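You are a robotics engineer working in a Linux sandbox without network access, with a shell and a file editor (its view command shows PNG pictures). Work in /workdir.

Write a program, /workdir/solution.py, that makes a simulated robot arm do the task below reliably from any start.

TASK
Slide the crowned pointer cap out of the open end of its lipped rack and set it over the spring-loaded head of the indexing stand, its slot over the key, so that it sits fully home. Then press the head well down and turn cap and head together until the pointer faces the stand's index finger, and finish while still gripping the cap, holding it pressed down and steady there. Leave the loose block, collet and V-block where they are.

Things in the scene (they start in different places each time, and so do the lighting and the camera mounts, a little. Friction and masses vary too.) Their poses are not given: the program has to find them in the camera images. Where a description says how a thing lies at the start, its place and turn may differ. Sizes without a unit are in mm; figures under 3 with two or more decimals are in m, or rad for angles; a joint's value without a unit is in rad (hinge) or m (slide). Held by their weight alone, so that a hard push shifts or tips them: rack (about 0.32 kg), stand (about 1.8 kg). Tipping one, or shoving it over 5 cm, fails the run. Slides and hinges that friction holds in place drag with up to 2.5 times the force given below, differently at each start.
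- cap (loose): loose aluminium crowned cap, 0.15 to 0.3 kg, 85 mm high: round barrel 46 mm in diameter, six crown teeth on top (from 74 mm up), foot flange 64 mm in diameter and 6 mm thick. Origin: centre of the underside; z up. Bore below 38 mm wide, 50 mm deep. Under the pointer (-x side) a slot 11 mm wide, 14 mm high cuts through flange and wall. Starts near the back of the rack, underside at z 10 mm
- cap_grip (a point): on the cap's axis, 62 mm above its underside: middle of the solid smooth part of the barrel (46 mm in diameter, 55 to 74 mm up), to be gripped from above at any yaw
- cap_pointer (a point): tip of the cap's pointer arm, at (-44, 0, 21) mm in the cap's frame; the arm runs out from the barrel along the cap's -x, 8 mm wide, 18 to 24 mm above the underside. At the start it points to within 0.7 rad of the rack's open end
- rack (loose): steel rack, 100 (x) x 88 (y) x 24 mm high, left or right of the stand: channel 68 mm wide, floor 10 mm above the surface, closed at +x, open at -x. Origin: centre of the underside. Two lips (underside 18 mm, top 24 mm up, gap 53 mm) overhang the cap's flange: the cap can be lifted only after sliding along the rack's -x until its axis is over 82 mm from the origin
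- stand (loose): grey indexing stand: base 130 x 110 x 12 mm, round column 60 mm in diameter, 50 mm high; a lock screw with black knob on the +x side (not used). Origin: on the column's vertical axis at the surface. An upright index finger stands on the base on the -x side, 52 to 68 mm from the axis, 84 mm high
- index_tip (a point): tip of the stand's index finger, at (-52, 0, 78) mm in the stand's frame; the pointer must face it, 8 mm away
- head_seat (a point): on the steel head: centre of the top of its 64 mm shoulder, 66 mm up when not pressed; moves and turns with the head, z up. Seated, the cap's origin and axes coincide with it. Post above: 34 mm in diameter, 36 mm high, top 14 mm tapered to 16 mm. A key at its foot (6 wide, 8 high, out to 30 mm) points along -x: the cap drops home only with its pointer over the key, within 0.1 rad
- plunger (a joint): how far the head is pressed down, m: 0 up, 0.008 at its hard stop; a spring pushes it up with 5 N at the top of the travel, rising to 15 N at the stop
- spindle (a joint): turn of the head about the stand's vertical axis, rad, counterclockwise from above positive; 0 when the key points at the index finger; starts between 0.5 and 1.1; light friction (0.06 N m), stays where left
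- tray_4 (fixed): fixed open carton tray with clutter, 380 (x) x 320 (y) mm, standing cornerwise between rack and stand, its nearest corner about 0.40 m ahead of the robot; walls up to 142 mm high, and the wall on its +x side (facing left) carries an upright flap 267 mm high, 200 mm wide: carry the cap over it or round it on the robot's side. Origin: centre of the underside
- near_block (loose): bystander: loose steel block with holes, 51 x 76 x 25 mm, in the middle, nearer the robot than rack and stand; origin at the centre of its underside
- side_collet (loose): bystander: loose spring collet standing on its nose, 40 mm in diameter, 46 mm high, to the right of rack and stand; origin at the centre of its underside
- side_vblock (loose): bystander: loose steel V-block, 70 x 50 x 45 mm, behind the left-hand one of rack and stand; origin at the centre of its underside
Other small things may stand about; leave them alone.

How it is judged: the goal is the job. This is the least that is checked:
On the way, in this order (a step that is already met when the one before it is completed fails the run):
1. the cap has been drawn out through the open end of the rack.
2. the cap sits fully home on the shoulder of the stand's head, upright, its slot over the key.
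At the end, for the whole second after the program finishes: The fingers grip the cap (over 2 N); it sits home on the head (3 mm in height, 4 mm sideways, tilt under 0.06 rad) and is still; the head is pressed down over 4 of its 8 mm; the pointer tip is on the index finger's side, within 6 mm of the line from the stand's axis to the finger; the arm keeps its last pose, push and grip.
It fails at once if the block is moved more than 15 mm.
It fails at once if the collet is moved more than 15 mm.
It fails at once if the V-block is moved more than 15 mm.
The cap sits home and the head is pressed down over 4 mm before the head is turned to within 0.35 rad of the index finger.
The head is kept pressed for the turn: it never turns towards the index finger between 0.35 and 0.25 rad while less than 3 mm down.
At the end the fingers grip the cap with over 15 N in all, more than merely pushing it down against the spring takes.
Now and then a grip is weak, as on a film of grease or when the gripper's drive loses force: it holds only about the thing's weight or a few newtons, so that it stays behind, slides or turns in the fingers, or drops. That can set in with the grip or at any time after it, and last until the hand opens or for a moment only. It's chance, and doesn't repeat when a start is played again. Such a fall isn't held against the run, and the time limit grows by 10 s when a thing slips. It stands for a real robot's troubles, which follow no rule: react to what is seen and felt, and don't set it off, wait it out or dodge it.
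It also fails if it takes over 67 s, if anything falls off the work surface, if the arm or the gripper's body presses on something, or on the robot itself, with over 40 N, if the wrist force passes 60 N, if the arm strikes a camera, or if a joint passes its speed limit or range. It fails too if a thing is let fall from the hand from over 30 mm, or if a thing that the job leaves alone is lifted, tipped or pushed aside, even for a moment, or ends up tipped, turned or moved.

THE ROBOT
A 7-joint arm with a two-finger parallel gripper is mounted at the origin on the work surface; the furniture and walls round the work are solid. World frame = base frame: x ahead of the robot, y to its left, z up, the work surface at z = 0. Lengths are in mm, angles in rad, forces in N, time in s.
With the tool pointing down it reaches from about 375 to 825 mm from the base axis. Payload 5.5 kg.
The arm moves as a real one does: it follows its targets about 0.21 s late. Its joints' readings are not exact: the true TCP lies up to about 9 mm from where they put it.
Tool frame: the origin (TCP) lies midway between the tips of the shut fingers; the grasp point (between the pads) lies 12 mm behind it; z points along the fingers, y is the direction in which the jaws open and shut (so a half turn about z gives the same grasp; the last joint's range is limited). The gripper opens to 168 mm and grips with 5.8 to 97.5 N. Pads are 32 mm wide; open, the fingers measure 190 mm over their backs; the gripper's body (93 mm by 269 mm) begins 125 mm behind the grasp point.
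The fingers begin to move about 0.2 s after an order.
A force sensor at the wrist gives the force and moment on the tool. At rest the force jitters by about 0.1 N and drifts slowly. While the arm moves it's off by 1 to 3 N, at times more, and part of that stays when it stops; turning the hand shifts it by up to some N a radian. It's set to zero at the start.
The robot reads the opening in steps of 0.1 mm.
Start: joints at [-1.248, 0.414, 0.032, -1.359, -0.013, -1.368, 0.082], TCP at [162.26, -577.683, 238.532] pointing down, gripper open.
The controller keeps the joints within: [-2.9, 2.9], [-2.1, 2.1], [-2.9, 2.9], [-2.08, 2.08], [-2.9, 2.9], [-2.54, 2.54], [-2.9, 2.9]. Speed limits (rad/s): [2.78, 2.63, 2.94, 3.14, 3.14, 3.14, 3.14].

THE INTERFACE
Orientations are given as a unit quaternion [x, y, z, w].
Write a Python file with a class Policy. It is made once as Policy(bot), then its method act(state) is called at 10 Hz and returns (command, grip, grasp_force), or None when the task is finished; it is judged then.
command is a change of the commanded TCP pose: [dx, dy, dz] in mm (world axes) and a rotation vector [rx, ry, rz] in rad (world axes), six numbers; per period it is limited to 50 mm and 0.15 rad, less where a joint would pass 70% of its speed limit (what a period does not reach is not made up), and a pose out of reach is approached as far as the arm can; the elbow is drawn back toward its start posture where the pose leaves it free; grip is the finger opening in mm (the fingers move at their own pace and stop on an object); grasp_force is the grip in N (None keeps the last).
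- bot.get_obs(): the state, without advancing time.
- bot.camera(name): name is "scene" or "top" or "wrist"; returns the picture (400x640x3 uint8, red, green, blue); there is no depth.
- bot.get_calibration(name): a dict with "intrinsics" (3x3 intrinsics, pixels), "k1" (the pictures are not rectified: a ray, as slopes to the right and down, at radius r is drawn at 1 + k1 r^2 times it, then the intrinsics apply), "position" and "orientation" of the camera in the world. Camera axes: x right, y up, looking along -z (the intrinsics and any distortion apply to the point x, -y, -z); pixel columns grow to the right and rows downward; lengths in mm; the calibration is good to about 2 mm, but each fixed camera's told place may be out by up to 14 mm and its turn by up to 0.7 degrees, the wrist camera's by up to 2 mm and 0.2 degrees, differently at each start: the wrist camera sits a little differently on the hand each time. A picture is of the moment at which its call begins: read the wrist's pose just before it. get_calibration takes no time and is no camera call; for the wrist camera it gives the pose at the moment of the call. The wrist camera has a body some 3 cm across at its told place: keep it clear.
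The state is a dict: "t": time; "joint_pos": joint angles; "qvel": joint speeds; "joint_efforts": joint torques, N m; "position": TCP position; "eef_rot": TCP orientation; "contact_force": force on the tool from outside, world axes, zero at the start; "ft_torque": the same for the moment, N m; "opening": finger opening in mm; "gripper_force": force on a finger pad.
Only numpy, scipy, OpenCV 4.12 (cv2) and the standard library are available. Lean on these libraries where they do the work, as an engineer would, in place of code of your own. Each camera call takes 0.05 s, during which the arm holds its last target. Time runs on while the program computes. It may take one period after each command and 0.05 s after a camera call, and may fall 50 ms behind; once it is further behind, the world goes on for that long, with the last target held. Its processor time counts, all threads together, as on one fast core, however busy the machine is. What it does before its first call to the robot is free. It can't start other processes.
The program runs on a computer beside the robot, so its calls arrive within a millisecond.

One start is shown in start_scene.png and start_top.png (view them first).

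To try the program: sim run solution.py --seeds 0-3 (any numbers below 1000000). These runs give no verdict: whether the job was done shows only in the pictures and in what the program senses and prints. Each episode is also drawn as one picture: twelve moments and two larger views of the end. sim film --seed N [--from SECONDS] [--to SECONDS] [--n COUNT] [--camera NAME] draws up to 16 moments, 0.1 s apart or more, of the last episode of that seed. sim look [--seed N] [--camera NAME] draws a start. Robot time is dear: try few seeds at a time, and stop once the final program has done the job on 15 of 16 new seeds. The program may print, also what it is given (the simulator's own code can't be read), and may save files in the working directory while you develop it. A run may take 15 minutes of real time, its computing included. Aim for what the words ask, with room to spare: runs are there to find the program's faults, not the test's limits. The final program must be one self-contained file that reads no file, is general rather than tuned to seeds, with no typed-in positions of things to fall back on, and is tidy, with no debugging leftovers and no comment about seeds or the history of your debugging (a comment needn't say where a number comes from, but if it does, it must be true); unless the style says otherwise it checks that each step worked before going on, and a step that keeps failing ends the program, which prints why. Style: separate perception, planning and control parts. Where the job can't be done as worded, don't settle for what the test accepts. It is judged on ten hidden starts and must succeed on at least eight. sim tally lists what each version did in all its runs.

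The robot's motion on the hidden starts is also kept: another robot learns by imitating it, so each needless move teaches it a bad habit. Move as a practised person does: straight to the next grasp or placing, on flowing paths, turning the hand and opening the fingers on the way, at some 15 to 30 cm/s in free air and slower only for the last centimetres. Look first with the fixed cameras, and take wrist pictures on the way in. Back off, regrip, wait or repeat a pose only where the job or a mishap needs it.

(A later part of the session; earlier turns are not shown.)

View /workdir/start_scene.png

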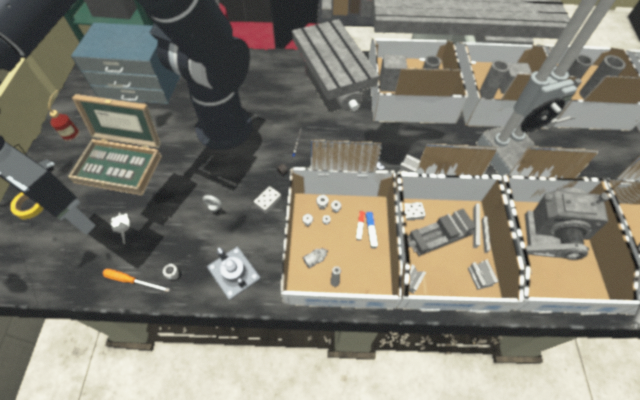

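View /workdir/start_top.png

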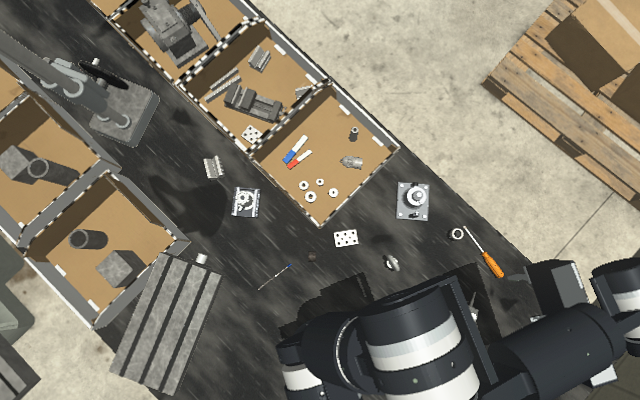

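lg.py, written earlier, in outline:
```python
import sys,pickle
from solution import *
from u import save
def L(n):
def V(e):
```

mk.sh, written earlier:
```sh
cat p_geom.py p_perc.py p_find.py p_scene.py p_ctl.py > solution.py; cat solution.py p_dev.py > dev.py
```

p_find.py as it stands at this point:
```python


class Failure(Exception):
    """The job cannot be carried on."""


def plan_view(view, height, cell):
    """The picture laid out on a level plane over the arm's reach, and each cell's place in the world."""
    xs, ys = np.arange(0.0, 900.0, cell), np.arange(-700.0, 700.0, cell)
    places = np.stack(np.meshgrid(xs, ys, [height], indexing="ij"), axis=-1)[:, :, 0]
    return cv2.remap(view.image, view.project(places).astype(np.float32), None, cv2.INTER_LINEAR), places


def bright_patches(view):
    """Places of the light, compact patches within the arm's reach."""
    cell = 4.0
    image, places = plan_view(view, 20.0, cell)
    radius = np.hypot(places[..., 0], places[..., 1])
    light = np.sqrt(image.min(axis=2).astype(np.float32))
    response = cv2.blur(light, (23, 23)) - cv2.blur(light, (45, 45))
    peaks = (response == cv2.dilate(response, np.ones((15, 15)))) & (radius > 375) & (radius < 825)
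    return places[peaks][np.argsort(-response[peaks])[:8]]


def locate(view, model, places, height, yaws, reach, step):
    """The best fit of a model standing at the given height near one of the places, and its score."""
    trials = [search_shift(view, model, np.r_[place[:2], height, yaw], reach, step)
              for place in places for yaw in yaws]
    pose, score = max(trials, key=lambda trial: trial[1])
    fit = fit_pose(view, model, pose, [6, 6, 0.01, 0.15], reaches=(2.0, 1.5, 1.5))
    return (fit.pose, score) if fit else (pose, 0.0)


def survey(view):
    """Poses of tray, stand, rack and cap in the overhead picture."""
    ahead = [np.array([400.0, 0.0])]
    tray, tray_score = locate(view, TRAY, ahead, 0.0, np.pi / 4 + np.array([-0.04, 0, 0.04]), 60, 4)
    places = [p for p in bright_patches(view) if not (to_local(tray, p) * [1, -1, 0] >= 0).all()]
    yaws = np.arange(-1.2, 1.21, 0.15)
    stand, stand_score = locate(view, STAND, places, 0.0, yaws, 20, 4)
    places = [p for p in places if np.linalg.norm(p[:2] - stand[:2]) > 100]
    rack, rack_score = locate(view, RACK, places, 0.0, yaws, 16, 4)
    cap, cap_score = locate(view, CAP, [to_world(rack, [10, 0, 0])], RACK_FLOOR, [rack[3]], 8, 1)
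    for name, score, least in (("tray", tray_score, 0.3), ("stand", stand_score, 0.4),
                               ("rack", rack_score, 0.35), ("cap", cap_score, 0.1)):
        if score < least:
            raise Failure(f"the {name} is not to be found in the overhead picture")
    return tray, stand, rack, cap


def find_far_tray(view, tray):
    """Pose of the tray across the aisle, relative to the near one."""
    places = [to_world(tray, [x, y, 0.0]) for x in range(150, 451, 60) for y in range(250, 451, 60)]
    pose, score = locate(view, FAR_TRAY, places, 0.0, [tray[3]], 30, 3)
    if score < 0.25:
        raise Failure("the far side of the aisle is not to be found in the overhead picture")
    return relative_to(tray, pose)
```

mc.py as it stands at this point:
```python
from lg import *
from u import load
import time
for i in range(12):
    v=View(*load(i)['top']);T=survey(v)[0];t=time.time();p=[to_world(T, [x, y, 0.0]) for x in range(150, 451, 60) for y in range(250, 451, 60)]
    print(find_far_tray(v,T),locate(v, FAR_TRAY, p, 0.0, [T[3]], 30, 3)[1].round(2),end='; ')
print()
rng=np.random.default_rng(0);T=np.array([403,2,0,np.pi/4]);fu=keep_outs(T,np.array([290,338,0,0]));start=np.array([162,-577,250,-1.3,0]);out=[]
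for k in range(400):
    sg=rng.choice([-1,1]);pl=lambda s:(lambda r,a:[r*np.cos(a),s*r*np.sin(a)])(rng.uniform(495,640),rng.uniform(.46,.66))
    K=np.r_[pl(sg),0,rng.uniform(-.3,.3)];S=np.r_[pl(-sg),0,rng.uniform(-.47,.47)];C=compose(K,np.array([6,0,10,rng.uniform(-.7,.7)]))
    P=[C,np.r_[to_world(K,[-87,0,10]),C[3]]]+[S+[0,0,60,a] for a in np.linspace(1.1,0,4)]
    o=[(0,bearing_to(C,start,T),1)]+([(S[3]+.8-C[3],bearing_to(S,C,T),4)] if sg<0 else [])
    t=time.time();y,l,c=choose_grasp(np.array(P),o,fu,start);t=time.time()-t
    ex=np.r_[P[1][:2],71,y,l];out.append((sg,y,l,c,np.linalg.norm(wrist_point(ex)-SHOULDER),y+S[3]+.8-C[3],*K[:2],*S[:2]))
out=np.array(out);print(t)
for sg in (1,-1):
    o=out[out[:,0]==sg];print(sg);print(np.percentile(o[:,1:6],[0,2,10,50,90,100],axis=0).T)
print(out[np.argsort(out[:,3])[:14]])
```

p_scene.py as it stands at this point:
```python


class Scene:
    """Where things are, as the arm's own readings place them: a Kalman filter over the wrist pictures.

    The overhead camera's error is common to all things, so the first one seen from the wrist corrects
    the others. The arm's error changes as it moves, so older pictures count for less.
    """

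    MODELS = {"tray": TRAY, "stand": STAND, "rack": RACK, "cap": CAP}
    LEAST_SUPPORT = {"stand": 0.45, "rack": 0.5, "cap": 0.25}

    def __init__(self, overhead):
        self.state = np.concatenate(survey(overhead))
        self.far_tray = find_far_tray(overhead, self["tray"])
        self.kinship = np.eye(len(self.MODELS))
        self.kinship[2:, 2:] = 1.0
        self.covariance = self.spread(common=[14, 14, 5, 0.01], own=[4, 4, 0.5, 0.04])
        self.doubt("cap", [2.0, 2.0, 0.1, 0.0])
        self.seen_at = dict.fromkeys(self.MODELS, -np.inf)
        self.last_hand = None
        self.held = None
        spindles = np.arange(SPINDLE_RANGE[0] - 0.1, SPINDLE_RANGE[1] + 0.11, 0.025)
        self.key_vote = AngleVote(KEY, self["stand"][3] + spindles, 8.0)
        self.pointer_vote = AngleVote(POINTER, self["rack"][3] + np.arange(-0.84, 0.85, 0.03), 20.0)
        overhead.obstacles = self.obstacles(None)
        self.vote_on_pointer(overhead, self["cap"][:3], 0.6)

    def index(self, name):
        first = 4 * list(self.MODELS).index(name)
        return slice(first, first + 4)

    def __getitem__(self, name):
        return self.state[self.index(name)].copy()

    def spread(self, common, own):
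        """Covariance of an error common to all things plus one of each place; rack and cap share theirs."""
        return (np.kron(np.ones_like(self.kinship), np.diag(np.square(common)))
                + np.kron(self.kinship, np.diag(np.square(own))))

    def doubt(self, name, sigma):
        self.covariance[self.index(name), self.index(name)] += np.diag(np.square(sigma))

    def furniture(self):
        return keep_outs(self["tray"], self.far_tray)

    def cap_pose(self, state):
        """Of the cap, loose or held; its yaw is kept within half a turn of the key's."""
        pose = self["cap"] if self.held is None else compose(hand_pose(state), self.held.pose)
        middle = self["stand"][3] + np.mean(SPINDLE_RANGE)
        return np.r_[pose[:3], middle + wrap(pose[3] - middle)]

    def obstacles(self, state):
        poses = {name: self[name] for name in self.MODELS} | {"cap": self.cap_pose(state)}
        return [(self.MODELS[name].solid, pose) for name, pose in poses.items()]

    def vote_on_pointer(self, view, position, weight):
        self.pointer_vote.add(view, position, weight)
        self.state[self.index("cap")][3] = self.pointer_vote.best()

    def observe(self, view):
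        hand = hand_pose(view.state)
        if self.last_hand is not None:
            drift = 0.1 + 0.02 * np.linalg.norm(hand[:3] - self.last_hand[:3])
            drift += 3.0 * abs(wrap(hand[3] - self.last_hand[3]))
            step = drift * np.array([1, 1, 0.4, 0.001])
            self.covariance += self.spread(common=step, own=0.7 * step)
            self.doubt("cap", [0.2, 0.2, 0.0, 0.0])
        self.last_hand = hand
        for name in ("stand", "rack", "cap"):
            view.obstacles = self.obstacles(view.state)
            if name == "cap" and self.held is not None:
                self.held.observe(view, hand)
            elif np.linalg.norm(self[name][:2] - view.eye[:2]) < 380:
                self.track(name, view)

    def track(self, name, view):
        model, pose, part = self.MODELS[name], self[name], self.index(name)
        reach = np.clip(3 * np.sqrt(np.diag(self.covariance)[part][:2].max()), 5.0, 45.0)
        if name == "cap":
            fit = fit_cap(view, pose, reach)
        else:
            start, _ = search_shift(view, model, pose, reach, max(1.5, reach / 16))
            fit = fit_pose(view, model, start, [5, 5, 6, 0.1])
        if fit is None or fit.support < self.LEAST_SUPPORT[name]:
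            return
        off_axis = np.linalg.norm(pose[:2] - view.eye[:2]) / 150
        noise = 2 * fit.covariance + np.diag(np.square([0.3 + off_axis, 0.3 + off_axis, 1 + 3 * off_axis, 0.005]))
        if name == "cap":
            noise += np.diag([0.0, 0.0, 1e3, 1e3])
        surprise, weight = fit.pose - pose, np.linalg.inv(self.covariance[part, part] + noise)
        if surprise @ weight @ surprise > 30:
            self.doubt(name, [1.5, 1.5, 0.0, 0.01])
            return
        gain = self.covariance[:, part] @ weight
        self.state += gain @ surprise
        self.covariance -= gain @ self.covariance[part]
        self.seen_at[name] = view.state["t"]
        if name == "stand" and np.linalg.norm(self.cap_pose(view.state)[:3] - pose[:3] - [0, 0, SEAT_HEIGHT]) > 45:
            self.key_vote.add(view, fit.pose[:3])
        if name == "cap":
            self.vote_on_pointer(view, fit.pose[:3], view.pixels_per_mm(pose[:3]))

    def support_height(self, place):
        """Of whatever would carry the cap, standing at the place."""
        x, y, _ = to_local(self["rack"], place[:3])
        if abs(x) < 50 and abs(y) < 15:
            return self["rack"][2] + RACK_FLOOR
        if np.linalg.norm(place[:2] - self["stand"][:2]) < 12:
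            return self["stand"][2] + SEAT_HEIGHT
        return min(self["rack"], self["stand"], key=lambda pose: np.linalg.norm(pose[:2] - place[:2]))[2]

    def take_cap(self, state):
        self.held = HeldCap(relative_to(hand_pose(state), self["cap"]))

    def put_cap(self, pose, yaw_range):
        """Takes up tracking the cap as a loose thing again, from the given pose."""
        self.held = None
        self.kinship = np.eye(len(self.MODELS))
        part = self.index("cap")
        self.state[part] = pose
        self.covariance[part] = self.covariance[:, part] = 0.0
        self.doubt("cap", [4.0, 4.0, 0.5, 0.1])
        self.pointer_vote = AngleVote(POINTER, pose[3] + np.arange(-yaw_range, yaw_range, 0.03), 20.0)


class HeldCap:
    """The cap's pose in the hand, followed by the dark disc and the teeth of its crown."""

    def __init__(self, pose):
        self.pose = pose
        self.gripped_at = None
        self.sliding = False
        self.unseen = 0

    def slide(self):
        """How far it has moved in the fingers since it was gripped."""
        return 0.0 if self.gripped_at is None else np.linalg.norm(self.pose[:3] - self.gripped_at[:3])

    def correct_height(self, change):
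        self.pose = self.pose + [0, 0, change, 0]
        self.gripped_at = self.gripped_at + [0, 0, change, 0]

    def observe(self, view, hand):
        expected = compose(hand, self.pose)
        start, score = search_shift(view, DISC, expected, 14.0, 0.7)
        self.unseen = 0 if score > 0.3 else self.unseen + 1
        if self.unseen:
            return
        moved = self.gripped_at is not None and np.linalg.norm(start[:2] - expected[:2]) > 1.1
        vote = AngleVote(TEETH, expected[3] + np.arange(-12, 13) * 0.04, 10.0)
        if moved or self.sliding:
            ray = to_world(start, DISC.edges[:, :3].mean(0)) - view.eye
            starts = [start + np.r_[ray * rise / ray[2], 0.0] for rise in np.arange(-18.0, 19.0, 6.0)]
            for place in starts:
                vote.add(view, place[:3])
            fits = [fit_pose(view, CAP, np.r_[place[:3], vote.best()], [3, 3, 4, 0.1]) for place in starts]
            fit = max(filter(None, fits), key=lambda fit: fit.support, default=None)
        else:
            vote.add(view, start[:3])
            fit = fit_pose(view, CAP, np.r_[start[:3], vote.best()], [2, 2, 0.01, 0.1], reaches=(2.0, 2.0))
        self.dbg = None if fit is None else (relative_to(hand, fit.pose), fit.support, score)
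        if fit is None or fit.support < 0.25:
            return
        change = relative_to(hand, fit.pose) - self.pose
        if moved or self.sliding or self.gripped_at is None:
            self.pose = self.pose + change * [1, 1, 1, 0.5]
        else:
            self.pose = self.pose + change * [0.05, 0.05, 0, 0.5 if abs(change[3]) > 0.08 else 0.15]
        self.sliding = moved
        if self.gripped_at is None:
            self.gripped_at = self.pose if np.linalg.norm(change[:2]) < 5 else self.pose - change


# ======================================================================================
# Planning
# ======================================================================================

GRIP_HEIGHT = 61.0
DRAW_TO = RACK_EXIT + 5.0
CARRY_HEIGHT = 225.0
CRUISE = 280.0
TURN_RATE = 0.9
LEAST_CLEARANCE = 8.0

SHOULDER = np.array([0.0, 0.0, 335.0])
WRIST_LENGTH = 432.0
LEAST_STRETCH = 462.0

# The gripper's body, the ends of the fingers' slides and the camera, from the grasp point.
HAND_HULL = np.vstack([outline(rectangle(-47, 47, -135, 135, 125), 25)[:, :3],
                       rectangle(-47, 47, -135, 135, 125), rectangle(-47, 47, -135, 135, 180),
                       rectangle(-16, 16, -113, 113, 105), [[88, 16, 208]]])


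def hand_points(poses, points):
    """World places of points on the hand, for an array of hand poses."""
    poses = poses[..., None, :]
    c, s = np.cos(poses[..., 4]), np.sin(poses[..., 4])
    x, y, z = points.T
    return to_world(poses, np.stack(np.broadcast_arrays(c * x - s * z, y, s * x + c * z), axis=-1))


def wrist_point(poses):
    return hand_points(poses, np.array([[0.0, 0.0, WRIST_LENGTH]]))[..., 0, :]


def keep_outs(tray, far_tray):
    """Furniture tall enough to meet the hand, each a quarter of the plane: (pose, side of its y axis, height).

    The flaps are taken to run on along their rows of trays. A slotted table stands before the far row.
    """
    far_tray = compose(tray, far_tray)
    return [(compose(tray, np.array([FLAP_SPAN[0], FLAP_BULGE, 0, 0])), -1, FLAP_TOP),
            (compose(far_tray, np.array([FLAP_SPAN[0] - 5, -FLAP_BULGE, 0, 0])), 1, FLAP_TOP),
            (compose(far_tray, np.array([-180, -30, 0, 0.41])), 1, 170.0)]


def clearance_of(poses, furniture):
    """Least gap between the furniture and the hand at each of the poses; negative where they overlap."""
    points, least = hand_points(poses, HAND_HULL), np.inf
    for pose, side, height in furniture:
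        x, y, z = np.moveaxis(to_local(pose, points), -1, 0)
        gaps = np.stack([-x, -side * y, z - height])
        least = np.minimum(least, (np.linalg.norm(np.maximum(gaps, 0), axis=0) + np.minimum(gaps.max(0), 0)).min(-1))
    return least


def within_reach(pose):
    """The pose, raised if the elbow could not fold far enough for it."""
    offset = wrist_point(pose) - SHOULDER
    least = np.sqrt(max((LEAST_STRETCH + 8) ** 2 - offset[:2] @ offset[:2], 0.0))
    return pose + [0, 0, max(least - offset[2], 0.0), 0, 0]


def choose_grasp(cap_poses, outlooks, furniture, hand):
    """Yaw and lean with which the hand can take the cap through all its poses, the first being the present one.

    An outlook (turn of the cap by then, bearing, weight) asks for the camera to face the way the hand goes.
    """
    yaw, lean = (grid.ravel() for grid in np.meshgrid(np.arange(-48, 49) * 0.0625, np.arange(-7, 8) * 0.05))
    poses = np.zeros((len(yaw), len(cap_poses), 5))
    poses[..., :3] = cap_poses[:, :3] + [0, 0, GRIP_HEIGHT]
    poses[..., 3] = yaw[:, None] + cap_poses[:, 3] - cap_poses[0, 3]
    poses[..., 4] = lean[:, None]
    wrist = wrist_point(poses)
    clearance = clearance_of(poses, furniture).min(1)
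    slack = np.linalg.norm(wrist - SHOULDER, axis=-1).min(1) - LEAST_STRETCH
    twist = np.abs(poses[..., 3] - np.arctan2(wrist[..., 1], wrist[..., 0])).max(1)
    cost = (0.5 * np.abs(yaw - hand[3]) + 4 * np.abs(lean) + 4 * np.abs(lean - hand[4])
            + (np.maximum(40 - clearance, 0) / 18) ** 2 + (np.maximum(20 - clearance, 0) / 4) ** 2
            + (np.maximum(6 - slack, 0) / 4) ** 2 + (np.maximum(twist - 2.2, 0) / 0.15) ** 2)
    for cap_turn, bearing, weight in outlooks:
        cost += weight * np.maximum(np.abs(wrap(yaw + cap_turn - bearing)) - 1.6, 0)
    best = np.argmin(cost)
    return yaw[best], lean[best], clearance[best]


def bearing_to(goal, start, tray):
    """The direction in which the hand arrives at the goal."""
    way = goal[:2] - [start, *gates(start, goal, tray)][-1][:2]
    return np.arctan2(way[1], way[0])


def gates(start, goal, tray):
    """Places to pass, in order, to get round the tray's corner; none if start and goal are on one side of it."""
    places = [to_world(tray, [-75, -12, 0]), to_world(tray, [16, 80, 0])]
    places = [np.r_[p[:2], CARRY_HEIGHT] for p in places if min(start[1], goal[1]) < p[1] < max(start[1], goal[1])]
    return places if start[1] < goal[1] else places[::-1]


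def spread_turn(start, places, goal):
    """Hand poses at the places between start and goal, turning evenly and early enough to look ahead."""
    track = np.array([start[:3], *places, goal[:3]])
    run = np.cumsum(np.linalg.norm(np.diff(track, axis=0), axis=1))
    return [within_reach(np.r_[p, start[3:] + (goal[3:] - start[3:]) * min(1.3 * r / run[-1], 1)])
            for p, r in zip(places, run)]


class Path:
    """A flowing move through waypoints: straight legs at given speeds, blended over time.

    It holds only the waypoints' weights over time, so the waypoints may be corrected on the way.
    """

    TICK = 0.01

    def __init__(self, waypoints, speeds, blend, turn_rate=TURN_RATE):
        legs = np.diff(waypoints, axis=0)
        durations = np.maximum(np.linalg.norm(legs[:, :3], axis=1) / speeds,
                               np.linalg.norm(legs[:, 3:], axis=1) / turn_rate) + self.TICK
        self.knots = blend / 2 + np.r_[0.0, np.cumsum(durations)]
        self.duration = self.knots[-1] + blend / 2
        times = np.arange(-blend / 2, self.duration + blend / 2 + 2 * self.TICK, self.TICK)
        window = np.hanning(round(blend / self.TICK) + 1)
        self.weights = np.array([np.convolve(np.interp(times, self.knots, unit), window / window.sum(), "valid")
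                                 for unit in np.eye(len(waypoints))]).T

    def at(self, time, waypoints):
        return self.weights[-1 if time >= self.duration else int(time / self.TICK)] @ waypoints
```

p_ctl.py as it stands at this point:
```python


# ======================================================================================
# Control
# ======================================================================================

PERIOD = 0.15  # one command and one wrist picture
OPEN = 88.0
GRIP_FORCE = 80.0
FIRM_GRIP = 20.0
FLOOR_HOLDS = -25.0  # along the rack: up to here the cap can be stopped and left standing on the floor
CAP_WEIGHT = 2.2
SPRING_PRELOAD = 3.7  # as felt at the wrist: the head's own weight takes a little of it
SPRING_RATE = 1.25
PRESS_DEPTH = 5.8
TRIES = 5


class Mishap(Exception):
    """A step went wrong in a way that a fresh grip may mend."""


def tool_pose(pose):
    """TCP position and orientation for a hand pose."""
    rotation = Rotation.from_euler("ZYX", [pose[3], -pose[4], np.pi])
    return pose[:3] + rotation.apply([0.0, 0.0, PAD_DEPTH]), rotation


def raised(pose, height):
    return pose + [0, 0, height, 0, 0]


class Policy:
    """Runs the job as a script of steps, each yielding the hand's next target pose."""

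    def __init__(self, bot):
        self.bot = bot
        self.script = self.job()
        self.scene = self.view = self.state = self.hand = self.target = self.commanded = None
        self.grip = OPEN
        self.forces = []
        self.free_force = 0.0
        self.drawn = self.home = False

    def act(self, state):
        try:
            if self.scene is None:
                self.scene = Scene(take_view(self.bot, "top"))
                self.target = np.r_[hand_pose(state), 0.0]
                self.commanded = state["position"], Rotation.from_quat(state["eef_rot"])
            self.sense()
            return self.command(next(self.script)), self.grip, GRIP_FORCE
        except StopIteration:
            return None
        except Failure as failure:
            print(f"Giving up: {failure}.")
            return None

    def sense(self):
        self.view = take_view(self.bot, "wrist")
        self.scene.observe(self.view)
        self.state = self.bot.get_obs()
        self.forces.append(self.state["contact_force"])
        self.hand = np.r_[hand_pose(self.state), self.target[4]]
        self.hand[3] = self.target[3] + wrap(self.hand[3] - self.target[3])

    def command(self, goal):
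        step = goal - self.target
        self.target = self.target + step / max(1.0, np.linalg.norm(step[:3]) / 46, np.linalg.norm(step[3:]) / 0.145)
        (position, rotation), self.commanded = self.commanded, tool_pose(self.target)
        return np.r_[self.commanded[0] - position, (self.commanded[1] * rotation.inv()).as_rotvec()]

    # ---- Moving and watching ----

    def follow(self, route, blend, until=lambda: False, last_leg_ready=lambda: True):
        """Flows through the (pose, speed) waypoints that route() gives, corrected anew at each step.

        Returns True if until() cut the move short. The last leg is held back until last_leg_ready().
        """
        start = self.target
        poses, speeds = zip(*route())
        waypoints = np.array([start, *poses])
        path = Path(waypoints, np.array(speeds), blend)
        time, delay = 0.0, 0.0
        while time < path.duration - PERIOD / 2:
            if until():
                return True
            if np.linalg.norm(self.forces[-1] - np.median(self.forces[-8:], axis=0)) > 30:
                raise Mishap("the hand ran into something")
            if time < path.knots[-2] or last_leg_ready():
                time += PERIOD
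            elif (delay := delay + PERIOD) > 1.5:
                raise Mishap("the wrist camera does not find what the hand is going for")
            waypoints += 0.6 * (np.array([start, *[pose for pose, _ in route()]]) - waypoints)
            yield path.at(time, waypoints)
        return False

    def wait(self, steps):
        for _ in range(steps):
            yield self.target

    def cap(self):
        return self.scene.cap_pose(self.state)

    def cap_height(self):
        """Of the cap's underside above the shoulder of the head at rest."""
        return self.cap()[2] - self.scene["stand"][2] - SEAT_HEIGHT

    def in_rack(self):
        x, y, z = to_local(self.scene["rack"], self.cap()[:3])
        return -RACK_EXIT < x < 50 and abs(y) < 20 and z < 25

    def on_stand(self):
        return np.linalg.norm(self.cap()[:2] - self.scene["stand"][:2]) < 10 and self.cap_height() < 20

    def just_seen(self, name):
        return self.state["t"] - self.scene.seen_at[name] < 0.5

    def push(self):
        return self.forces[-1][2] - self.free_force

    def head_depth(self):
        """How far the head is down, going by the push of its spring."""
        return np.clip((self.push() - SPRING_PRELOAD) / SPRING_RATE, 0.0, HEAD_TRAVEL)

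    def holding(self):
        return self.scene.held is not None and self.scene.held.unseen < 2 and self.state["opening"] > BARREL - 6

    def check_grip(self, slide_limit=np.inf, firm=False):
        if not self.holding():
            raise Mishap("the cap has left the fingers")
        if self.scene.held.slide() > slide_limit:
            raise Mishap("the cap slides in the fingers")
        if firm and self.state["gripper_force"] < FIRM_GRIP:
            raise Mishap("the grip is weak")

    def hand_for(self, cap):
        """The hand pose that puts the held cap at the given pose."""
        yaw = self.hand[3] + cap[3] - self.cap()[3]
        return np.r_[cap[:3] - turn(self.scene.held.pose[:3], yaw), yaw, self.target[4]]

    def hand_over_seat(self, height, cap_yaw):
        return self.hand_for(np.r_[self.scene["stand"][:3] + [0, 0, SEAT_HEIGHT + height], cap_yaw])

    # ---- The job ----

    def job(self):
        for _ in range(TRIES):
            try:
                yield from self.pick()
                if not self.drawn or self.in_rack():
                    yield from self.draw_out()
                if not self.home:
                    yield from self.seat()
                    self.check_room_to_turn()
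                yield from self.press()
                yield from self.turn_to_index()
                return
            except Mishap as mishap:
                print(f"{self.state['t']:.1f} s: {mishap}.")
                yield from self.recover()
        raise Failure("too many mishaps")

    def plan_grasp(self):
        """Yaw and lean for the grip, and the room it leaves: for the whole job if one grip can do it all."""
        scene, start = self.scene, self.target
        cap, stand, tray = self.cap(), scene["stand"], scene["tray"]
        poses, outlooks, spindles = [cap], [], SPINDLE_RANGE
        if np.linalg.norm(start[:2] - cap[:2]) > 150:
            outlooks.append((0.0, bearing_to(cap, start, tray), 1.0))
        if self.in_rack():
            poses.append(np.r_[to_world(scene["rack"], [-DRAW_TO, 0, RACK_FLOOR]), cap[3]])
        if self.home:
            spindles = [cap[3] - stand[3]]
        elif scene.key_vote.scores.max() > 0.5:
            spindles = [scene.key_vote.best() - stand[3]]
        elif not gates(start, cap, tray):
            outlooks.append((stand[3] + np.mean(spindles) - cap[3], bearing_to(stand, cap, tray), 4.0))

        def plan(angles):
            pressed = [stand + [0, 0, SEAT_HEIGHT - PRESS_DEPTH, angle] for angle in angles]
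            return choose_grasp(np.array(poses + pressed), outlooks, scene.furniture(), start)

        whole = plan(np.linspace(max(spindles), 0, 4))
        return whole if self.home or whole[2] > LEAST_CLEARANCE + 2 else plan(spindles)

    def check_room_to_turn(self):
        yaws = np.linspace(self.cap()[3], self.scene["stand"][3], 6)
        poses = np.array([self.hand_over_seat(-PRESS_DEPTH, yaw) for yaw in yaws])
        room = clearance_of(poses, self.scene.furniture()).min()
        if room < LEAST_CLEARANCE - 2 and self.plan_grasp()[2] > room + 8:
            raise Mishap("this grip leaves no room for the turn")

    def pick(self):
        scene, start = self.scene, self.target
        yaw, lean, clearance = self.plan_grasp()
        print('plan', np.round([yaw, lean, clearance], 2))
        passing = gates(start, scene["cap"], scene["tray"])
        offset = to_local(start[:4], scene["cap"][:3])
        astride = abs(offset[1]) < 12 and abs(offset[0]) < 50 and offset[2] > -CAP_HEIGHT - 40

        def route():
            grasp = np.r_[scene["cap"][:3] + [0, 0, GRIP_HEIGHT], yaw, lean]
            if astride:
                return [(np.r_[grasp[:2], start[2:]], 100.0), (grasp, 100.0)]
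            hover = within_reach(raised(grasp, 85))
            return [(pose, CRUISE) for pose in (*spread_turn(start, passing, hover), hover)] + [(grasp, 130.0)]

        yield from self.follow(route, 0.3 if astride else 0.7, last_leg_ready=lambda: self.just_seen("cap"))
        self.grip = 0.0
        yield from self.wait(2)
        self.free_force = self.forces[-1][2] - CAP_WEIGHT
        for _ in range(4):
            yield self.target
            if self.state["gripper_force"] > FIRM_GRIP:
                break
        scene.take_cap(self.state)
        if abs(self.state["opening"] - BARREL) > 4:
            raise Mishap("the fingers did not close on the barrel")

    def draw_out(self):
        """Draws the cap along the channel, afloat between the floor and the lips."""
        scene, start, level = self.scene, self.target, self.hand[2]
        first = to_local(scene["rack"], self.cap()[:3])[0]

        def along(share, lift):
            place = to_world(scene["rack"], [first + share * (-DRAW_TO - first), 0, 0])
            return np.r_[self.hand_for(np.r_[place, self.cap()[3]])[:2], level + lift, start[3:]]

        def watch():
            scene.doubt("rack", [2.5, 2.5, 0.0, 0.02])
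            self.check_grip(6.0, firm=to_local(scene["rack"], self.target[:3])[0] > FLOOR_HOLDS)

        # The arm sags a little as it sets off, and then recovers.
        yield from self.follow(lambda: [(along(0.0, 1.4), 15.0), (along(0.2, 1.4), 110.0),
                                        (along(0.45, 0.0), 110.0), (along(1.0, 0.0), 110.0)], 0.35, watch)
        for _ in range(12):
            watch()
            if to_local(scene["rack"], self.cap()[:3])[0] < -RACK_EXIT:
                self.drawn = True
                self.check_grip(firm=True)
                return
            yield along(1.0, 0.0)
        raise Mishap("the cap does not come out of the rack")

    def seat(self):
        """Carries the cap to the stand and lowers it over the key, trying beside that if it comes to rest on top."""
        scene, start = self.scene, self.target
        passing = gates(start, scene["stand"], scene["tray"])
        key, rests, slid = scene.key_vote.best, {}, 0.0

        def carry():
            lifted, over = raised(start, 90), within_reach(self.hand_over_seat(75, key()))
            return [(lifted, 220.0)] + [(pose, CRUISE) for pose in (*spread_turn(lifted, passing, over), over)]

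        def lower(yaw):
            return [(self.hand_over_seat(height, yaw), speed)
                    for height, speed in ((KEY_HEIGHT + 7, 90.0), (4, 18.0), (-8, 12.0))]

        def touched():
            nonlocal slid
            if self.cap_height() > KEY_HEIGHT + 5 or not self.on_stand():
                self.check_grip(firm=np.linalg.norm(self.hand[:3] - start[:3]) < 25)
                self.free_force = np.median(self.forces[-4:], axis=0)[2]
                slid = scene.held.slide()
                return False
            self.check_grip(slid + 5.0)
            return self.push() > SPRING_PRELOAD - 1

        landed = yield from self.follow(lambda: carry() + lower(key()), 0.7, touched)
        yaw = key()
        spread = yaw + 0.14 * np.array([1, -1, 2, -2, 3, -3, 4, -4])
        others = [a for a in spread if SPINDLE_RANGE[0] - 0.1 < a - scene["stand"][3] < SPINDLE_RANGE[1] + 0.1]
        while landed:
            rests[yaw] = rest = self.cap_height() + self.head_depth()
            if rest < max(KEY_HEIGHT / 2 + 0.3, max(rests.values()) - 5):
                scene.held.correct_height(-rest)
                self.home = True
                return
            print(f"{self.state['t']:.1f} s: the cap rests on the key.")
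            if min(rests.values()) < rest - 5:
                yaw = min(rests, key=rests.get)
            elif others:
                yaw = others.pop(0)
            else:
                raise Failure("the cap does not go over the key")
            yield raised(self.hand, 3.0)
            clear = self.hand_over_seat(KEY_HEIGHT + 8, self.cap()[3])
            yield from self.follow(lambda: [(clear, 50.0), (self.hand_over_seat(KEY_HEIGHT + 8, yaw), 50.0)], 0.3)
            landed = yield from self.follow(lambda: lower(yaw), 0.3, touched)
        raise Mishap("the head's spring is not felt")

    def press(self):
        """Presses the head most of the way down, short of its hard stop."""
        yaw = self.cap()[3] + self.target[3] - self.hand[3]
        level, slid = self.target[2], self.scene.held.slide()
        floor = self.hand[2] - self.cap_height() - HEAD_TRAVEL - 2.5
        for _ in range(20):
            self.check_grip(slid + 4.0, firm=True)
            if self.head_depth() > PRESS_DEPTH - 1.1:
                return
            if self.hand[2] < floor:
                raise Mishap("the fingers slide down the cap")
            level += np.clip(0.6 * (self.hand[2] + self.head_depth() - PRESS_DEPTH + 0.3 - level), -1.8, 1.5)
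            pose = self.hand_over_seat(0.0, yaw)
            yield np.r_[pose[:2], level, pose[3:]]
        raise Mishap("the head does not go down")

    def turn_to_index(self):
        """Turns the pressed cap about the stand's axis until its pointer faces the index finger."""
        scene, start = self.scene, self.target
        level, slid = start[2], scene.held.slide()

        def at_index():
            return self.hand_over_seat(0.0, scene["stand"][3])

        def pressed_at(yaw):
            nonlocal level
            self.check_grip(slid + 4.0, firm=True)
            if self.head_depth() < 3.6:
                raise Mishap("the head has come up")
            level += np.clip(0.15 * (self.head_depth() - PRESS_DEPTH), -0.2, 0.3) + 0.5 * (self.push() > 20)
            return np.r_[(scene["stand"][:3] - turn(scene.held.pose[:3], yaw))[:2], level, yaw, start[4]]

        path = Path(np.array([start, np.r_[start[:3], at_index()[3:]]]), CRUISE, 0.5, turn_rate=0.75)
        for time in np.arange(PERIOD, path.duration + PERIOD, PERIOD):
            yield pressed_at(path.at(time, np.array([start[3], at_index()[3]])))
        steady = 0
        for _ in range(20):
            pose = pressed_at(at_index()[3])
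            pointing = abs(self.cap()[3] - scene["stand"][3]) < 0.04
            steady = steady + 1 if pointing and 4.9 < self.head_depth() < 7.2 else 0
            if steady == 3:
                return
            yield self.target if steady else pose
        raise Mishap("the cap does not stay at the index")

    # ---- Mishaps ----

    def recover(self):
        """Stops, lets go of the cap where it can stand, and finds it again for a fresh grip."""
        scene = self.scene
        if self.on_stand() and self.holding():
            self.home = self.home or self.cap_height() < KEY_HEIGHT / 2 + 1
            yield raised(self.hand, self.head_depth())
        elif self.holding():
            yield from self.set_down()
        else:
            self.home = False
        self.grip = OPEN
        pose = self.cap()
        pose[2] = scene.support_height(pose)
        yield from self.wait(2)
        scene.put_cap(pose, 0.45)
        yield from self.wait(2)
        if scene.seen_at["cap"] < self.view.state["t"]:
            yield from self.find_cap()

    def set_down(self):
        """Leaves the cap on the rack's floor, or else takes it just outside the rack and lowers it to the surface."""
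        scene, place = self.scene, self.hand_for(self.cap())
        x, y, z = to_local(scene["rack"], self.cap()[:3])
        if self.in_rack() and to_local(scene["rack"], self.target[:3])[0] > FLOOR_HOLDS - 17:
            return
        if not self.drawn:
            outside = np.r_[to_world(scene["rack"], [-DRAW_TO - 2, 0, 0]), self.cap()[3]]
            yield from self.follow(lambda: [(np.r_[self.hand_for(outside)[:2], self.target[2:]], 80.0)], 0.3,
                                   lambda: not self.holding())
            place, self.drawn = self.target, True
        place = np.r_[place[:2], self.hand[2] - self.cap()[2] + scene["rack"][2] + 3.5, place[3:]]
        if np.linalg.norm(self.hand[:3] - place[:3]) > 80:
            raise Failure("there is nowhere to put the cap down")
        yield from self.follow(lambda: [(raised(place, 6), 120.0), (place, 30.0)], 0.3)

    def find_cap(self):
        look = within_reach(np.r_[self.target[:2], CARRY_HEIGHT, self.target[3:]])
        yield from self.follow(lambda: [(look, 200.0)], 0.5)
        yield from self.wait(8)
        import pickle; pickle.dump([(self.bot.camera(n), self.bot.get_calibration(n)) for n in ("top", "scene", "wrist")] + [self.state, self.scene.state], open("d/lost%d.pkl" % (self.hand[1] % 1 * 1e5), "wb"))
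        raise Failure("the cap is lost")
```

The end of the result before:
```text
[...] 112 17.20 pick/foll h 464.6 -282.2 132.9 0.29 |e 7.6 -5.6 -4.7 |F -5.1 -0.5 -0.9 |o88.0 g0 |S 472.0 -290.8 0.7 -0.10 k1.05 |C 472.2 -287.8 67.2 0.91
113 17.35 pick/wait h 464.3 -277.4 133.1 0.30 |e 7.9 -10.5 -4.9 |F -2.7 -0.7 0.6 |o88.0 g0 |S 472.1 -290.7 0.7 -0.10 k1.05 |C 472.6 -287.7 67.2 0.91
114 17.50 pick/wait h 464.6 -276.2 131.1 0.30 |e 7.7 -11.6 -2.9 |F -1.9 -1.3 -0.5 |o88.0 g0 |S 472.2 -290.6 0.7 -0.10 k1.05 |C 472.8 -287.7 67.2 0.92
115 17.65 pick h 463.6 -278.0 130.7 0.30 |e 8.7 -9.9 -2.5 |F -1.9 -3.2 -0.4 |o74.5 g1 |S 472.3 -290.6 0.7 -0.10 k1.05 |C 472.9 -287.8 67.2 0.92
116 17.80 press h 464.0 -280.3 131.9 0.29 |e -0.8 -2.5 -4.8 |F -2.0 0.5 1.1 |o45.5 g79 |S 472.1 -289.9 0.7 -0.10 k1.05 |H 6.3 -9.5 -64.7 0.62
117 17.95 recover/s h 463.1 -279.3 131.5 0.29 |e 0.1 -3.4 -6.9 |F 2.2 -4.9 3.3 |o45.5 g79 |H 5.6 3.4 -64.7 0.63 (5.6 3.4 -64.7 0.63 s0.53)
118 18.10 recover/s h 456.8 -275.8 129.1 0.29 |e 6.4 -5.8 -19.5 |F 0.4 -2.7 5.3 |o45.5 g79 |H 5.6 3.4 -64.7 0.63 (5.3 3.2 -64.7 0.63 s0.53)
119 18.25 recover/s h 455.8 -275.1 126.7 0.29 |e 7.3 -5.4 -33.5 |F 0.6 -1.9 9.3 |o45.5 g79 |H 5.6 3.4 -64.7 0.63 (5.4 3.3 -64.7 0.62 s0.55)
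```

```bash
cd /workdir; cat > t9.py <<'E'
from lg import *
X=[];Y=[]
for n in (32398,31413,30802,31184,33510,31003,33453,31146,33830,31570,33001,31016):
    log=L(n);T=np.array([e['target'] for e in log]);H=np.array([e['hand'] for e in log])
    if n not in (31413,33510):
      for k in range(8,len(log)-1): X+=list((T[k-4:k-1,:3]-T[k-1,:3]).T);Y+=list(H[k,:3]-T[k-1,:3])
    g=[e for e in log if e['note'].startswith('draw')][0];i=[k for k,e in enumerate(log) if e['note'].startswith('press')][0]
    z=np.median([q['st']['contact_force'][2] for q in log[i-7:i-2]]);e=log[i+1]
    print(n,'side',np.sign(e['hand'][1]),'rest %.1f'%(e['hand'][2]+(e['st']['contact_force'][2]-z-3.7)/1.25-g['hand'][2]-56))
X=np.array(X);Y=np.array(Y);c=np.linalg.lstsq(X,Y,rcond=None)[0];r=Y-X@c;print(c,r.std(),np.percentile(abs(r),[50,90,99,100]))
E
python3 t9.py
```

```text
32398 side -1.0 rest -0.2
31413 side 1.0 rest -0.0
30802 side -1.0 rest 0.6
31184 side 1.0 rest -0.2
33510 side 1.0 rest 0.7
31003 side 1.0 rest 0.2
33453 side -1.0 rest 0.3
31146 side 1.0 rest -0.2
33830 side 1.0 rest -0.4
31570 side -1.0 rest 0.2
33001 side 1.0 rest -1.8
31016 side -1.0 rest 0.8
[0.07 0.17 0.72] 1.5099589423292115 [0.82 2.88 4.55 5.64]
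```

```bash
cd /workdir; python3 - <<'E'
import re
s=open('p_find.py').read()
s=s.replace("places, 0.0, [tray[3]], 30, 3)","places, 0.0, tray[3] + np.array([-0.015, 0.005, 0.025]), 30, 3)").replace("range(150, 451, 60) for y in range(250, 451, 60)","range(180, 421, 60) for y in range(280, 401, 60)")
open('p_find.py','w').write(s)

s=open('p_scene.py').read()
s=s.replace("step = drift * np.array([1, 1, 0.4, 0.001])","step = drift * np.array([1, 1, 0.6, 0.001])")
s=s.replace("        self.held = None\n        spindles","        self.held = None\n        self.surface = self.seat = None\n        spindles")
a=s.index('    def support_height');b=s.index('    def put_cap')
s=s[:a]+'''    def support_height(self, place):
        """Of whatever would carry the cap, standing at the place."""
        x, y, _ = to_local(self["rack"], place[:3])
        surface = self["rack"][2] if self.surface is None else self.surface
        if abs(x) < 50 and abs(y) < 15:
            return surface + RACK_FLOOR
        return self.seat if np.linalg.norm(place[:2] - self["stand"][:2]) < 12 else surface

    def take_cap(self, state):
        """From the first grip on, heights are reckoned from the rack's: the pictures' scale is less sure."""
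        if self.surface is None:
            self.surface = self["rack"][2]
            self.seat = self.surface + SEAT_HEIGHT
        cap = self["cap"]
        cap[2] = self.support_height(cap)
        self.held = HeldCap(relative_to(hand_pose(state), cap))

'''+s[b:]
a=s.index('    def correct_height');b=s.index('    def observe(self, view, hand)')
s=s[:a]+s[b:]
s=s.replace("(LEAST_STRETCH + 8)","(LEAST_STRETCH + 16)")
s=s.replace('''        durations = np.maximum(np.linalg.norm(legs[:, :3], axis=1) / speeds,
                               np.linalg.norm(legs[:, 3:], axis=1) / turn_rate) + self.TICK
''','''        samples = np.linspace(waypoints[:-1], waypoints[1:], 9)
        wrist = wrist_point(samples)
        swing = 8 * np.diff(np.arctan2(wrist[..., 1], wrist[..., 0]), axis=0)
        durations = self.TICK + np.max([np.linalg.norm(legs[:, :3], axis=1) / speeds,
                                        np.linalg.norm(legs[:, 3:], axis=1) / turn_rate,
                                        np.abs(swing).max(0) / SWING_RATE,
                                        np.abs(swing - legs[:, 3]).max(0) / TWIST_RATE], axis=0)
''')
s=s.replace("TURN_RATE = 0.9\n","TURN_RATE = 0.9\nSWING_RATE = 0.75  # of the wrist about the base\nTWIST_RATE = 1.1  # of the hand about the wrist\n")
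s=s.replace('''    """Hand poses at the places between start and goal, turning evenly and early enough to look ahead."""''','''    """Hand poses at the places between start and goal, turning evenly and early enough to look ahead."""''')
open('p_scene.py','w').write(s)

s=open('p_ctl.py').read()
a=s.index('    def command(self');b=s.index('    # ---- Moving')
s=s[:a]+'''    def command(self, goal):
        """The step from the last target to the goal, plus some of any motion that the arm has lost."""
        step = goal - self.target
        last_position, last_rotation = tool_pose(self.target)
        position, rotation = tool_pose(LAG @ self.targets[-len(LAG):])
        recent = np.abs(self.targets[-1] - self.targets[-len(LAG)])
        shift = beyond(position - self.state["position"], 2.0 + 0.06 * np.linalg.norm(recent[:3]))
        twist = beyond((rotation * Rotation.from_quat(self.state["eef_rot"]).inv()).as_rotvec(),
                       0.012 + 0.06 * recent[3:].sum())
        self.target = self.target + step / max(1.0, np.linalg.norm(step[:3]) / 46, np.linalg.norm(step[3:]) / 0.14)
        self.targets.append(self.target)
        position, rotation = tool_pose(self.target)
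        self.astray = np.linalg.norm(shift)
        return np.r_[position - last_position + 0.25 * shift,
                     (rotation * last_rotation.inv()).as_rotvec() + 0.25 * twist]

'''+s[b:]
s=s.replace('''                self.commanded = state["position"], Rotation.from_quat(state["eef_rot"])
''','''                self.targets = [self.target] * len(LAG)
''').replace("self.target = self.commanded = None","self.target = None\n        self.targets = []\n        self.astray = 0.0")
s=s.replace("OPEN = 88.0","LAG = np.array([0.07, 0.17, 0.72, 0.04])  # the arm stands at about this blend of its last targets\nOPEN = 88.0")
s=s.replace('''def raised(''','''def beyond(vector, tolerance):
    """The part of the vector that exceeds the tolerance in length."""
    return vector * max(0.0, 1 - tolerance / (np.linalg.norm(vector) + 1e-9))


def raised(''')
s=s.replace("def follow(self, route, blend, until=lambda: False, last_leg_ready=lambda: True):","def follow(self, route, blend, until=lambda: False, closing_in=None):")
s=s.replace("Returns True if until() cut the move short. The last leg is held back until last_leg_ready().","""Returns True if until() cut the move short. With closing_in = (name, count), the last count legs
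        are begun only with that thing in sight and the arm on its track.""")
s=s.replace('''        time, delay = 0.0, 0.0
''','''        time, delay = 0.0, 0.0
        name, count = closing_in or (None, 0)
''')
s=s.replace('''            if time < path.knots[-2] or last_leg_ready():
                time += PERIOD
            elif (delay := delay + PERIOD) > 1.5:
                raise Mishap("the wrist camera does not find what the hand is going for")
''','''            if name and 0 <= time - path.knots[-1 - count] < PERIOD and not (self.just_seen(name) and self.astray < 4):
                delay += PERIOD
                if delay > 2.5:
                    raise Mishap(f"the hand does not get the {name} in sight")
            else:
                time += PERIOD
''')
s=s.replace('last_leg_ready=lambda: self.just_seen("cap"))','closing_in=("cap", 1))')
s=s.replace("carry() + lower(key()), 0.7, touched)","carry() + lower(key()), 0.7, touched, (\"stand\", 3))")
s=s.replace('self.cap()[2] - self.scene["stand"][2] - SEAT_HEIGHT','self.cap()[2] - self.scene.seat')
s=s.replace('np.r_[self.scene["stand"][:3] + [0, 0, SEAT_HEIGHT + height], cap_yaw]','np.r_[self.scene["stand"][:2], self.scene.seat + height, cap_yaw]')
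s=s.replace("scene.held.correct_height(-rest)","scene.seat += rest")
s=s.replace('''grasp = np.r_[scene["cap"][:3] + [0, 0, GRIP_HEIGHT], yaw, lean]''','''grasp = np.r_[scene["cap"][:2], scene.support_height(scene["cap"]) + GRIP_HEIGHT, yaw, lean]''')
s=s.replace('''self.cap()[2] + scene["rack"][2] + 3.5, place[3:]]
        if np.linalg.norm(self.hand[:3] - place[:3]) > 80:''','''self.cap()[2] + scene.surface + 3.5, place[3:]]
        if np.linalg.norm(self.hand[:2] - self.picked_at[:2]) > 130:''')
s=s.replace("        scene.take_cap(self.state)\n","        scene.take_cap(self.state)\n        self.picked_at = self.hand\n").replace("self.hand = self.target = None","self.hand = self.target = self.picked_at = None")
s=s.replace("        x, y, z = to_local(scene[\"rack\"], self.cap()[:3])\n        if self.in_rack() and","        if self.in_rack() and")
s=s.replace("((KEY_HEIGHT + 7, 90.0), (4, 18.0), (-8, 12.0))","((KEY_HEIGHT + 6, 90.0), (3, 18.0), (-7, 12.0))")
open('p_ctl.py','w').write(s)
E
sh mk.sh;OMP_NUM_THREADS=1 python3 mc.py | head -1; sim run dev.py --seeds 10; sim run dev.py --seeds 15;  sim run dev.py --seeds 16-19
```

```text
[282.44 338.92  -0.     0.03] 0.7; [293.29 335.68   0.     0.  ] 0.68; [298.69 335.54   0.    -0.01] 0.58; [287.16 334.84  -0.     0.02] 0.69; [284.37 331.32   0.     0.01] 0.61; [296.08 326.    -0.     0.  ] 0.6; [289.43 336.2   -0.     0.02] 0.56; [291.38 332.41  -0.     0.02] 0.61; [296.35 330.79  -0.    -0.01] 0.6; [297.07 330.46  -0.     0.  ] 0.64; [294.43 335.94  -0.     0.  ] 0.66; [291.22 332.55   0.     0.01] 0.66; 
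seed 10: ran (22.23 s, 0.28 s of it while the program computed)
  peaks (forces smoothed over 0.04 s; joint_speed as a share of its limit): {'wrist_N': 11.23, 'joint_speed': 0.5}
  printed:
    plan [-0.81  0.2  35.41]
    log d/r32468.pkl
    17.3 s: the head has come up.
    plan [-0.31  0.15 41.38]
seed 10 drawn, picture: /workdir/pics/film_39_10.png
1 run
seed 15: ran (23.01 s, 0.31 s of it while the program computed)
  peaks (forces smoothed over 0.04 s; joint_speed as a share of its limit): {'wrist_N': 11.61, 'joint_speed': 0.5}
  printed:
    plan [-0.75  0.15 36.39]
    log d/r31936.pkl
    16.4 s: the head does not go down.
    plan [ 0.31  0.   64.19]
seed 15 drawn, picture: /workdir/pics/film_40_15.png
1 run
seed 16: ran (15.15 s, 0.25 s of it while the program computed)
  peaks (forces smoothed over 0.04 s; joint_speed as a share of its limit): {'wrist_N': 10.23, 'joint_speed': 0.3}
  printed:
    plan [ 0.88 -0.1  33.1 ]
    log d/r30305.pkl
seed 17: ran (18.69 s, 0.19 s of it while the program computed)
  peaks (forces smoothed over 0.04 s; joint_speed as a share of its limit): {'wrist_N': 10.3, 'joint_speed': 0.48}
  printed:
    plan [-0.62  0.1  32.81]
    log d/r32753.pkl
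seed 18: ran (14.23 s, 0.23 s of it while the program computed)
  peaks (forces smoothed over 0.04 s; joint_speed as a share of its limit): {'wrist_N': 11.33, 'joint_speed': 0.24}
  printed:
    plan [-1.06  0.1  26.09]
    log d/r30819.pkl
seed 19: ran (14.39 s, 0.24 s of it while the program computed)
  peaks (forces smoothed over 0.04 s; joint_speed as a share of its limit): {'wrist_N': 12.29, 'joint_speed': 0.35}
  printed:
    plan [-1.69  0.25 28.7 ]
    log d/r32047.pkl
seed 16 drawn, picture: /workdir/pics/film_44_16.png
seed 17 drawn, picture: /workdir/pics/film_44_17.png
seed 18 drawn, picture: /workdir/pics/film_44_18.png
seed 19 drawn, picture: /workdir/pics/film_44_19.png
4 run
```

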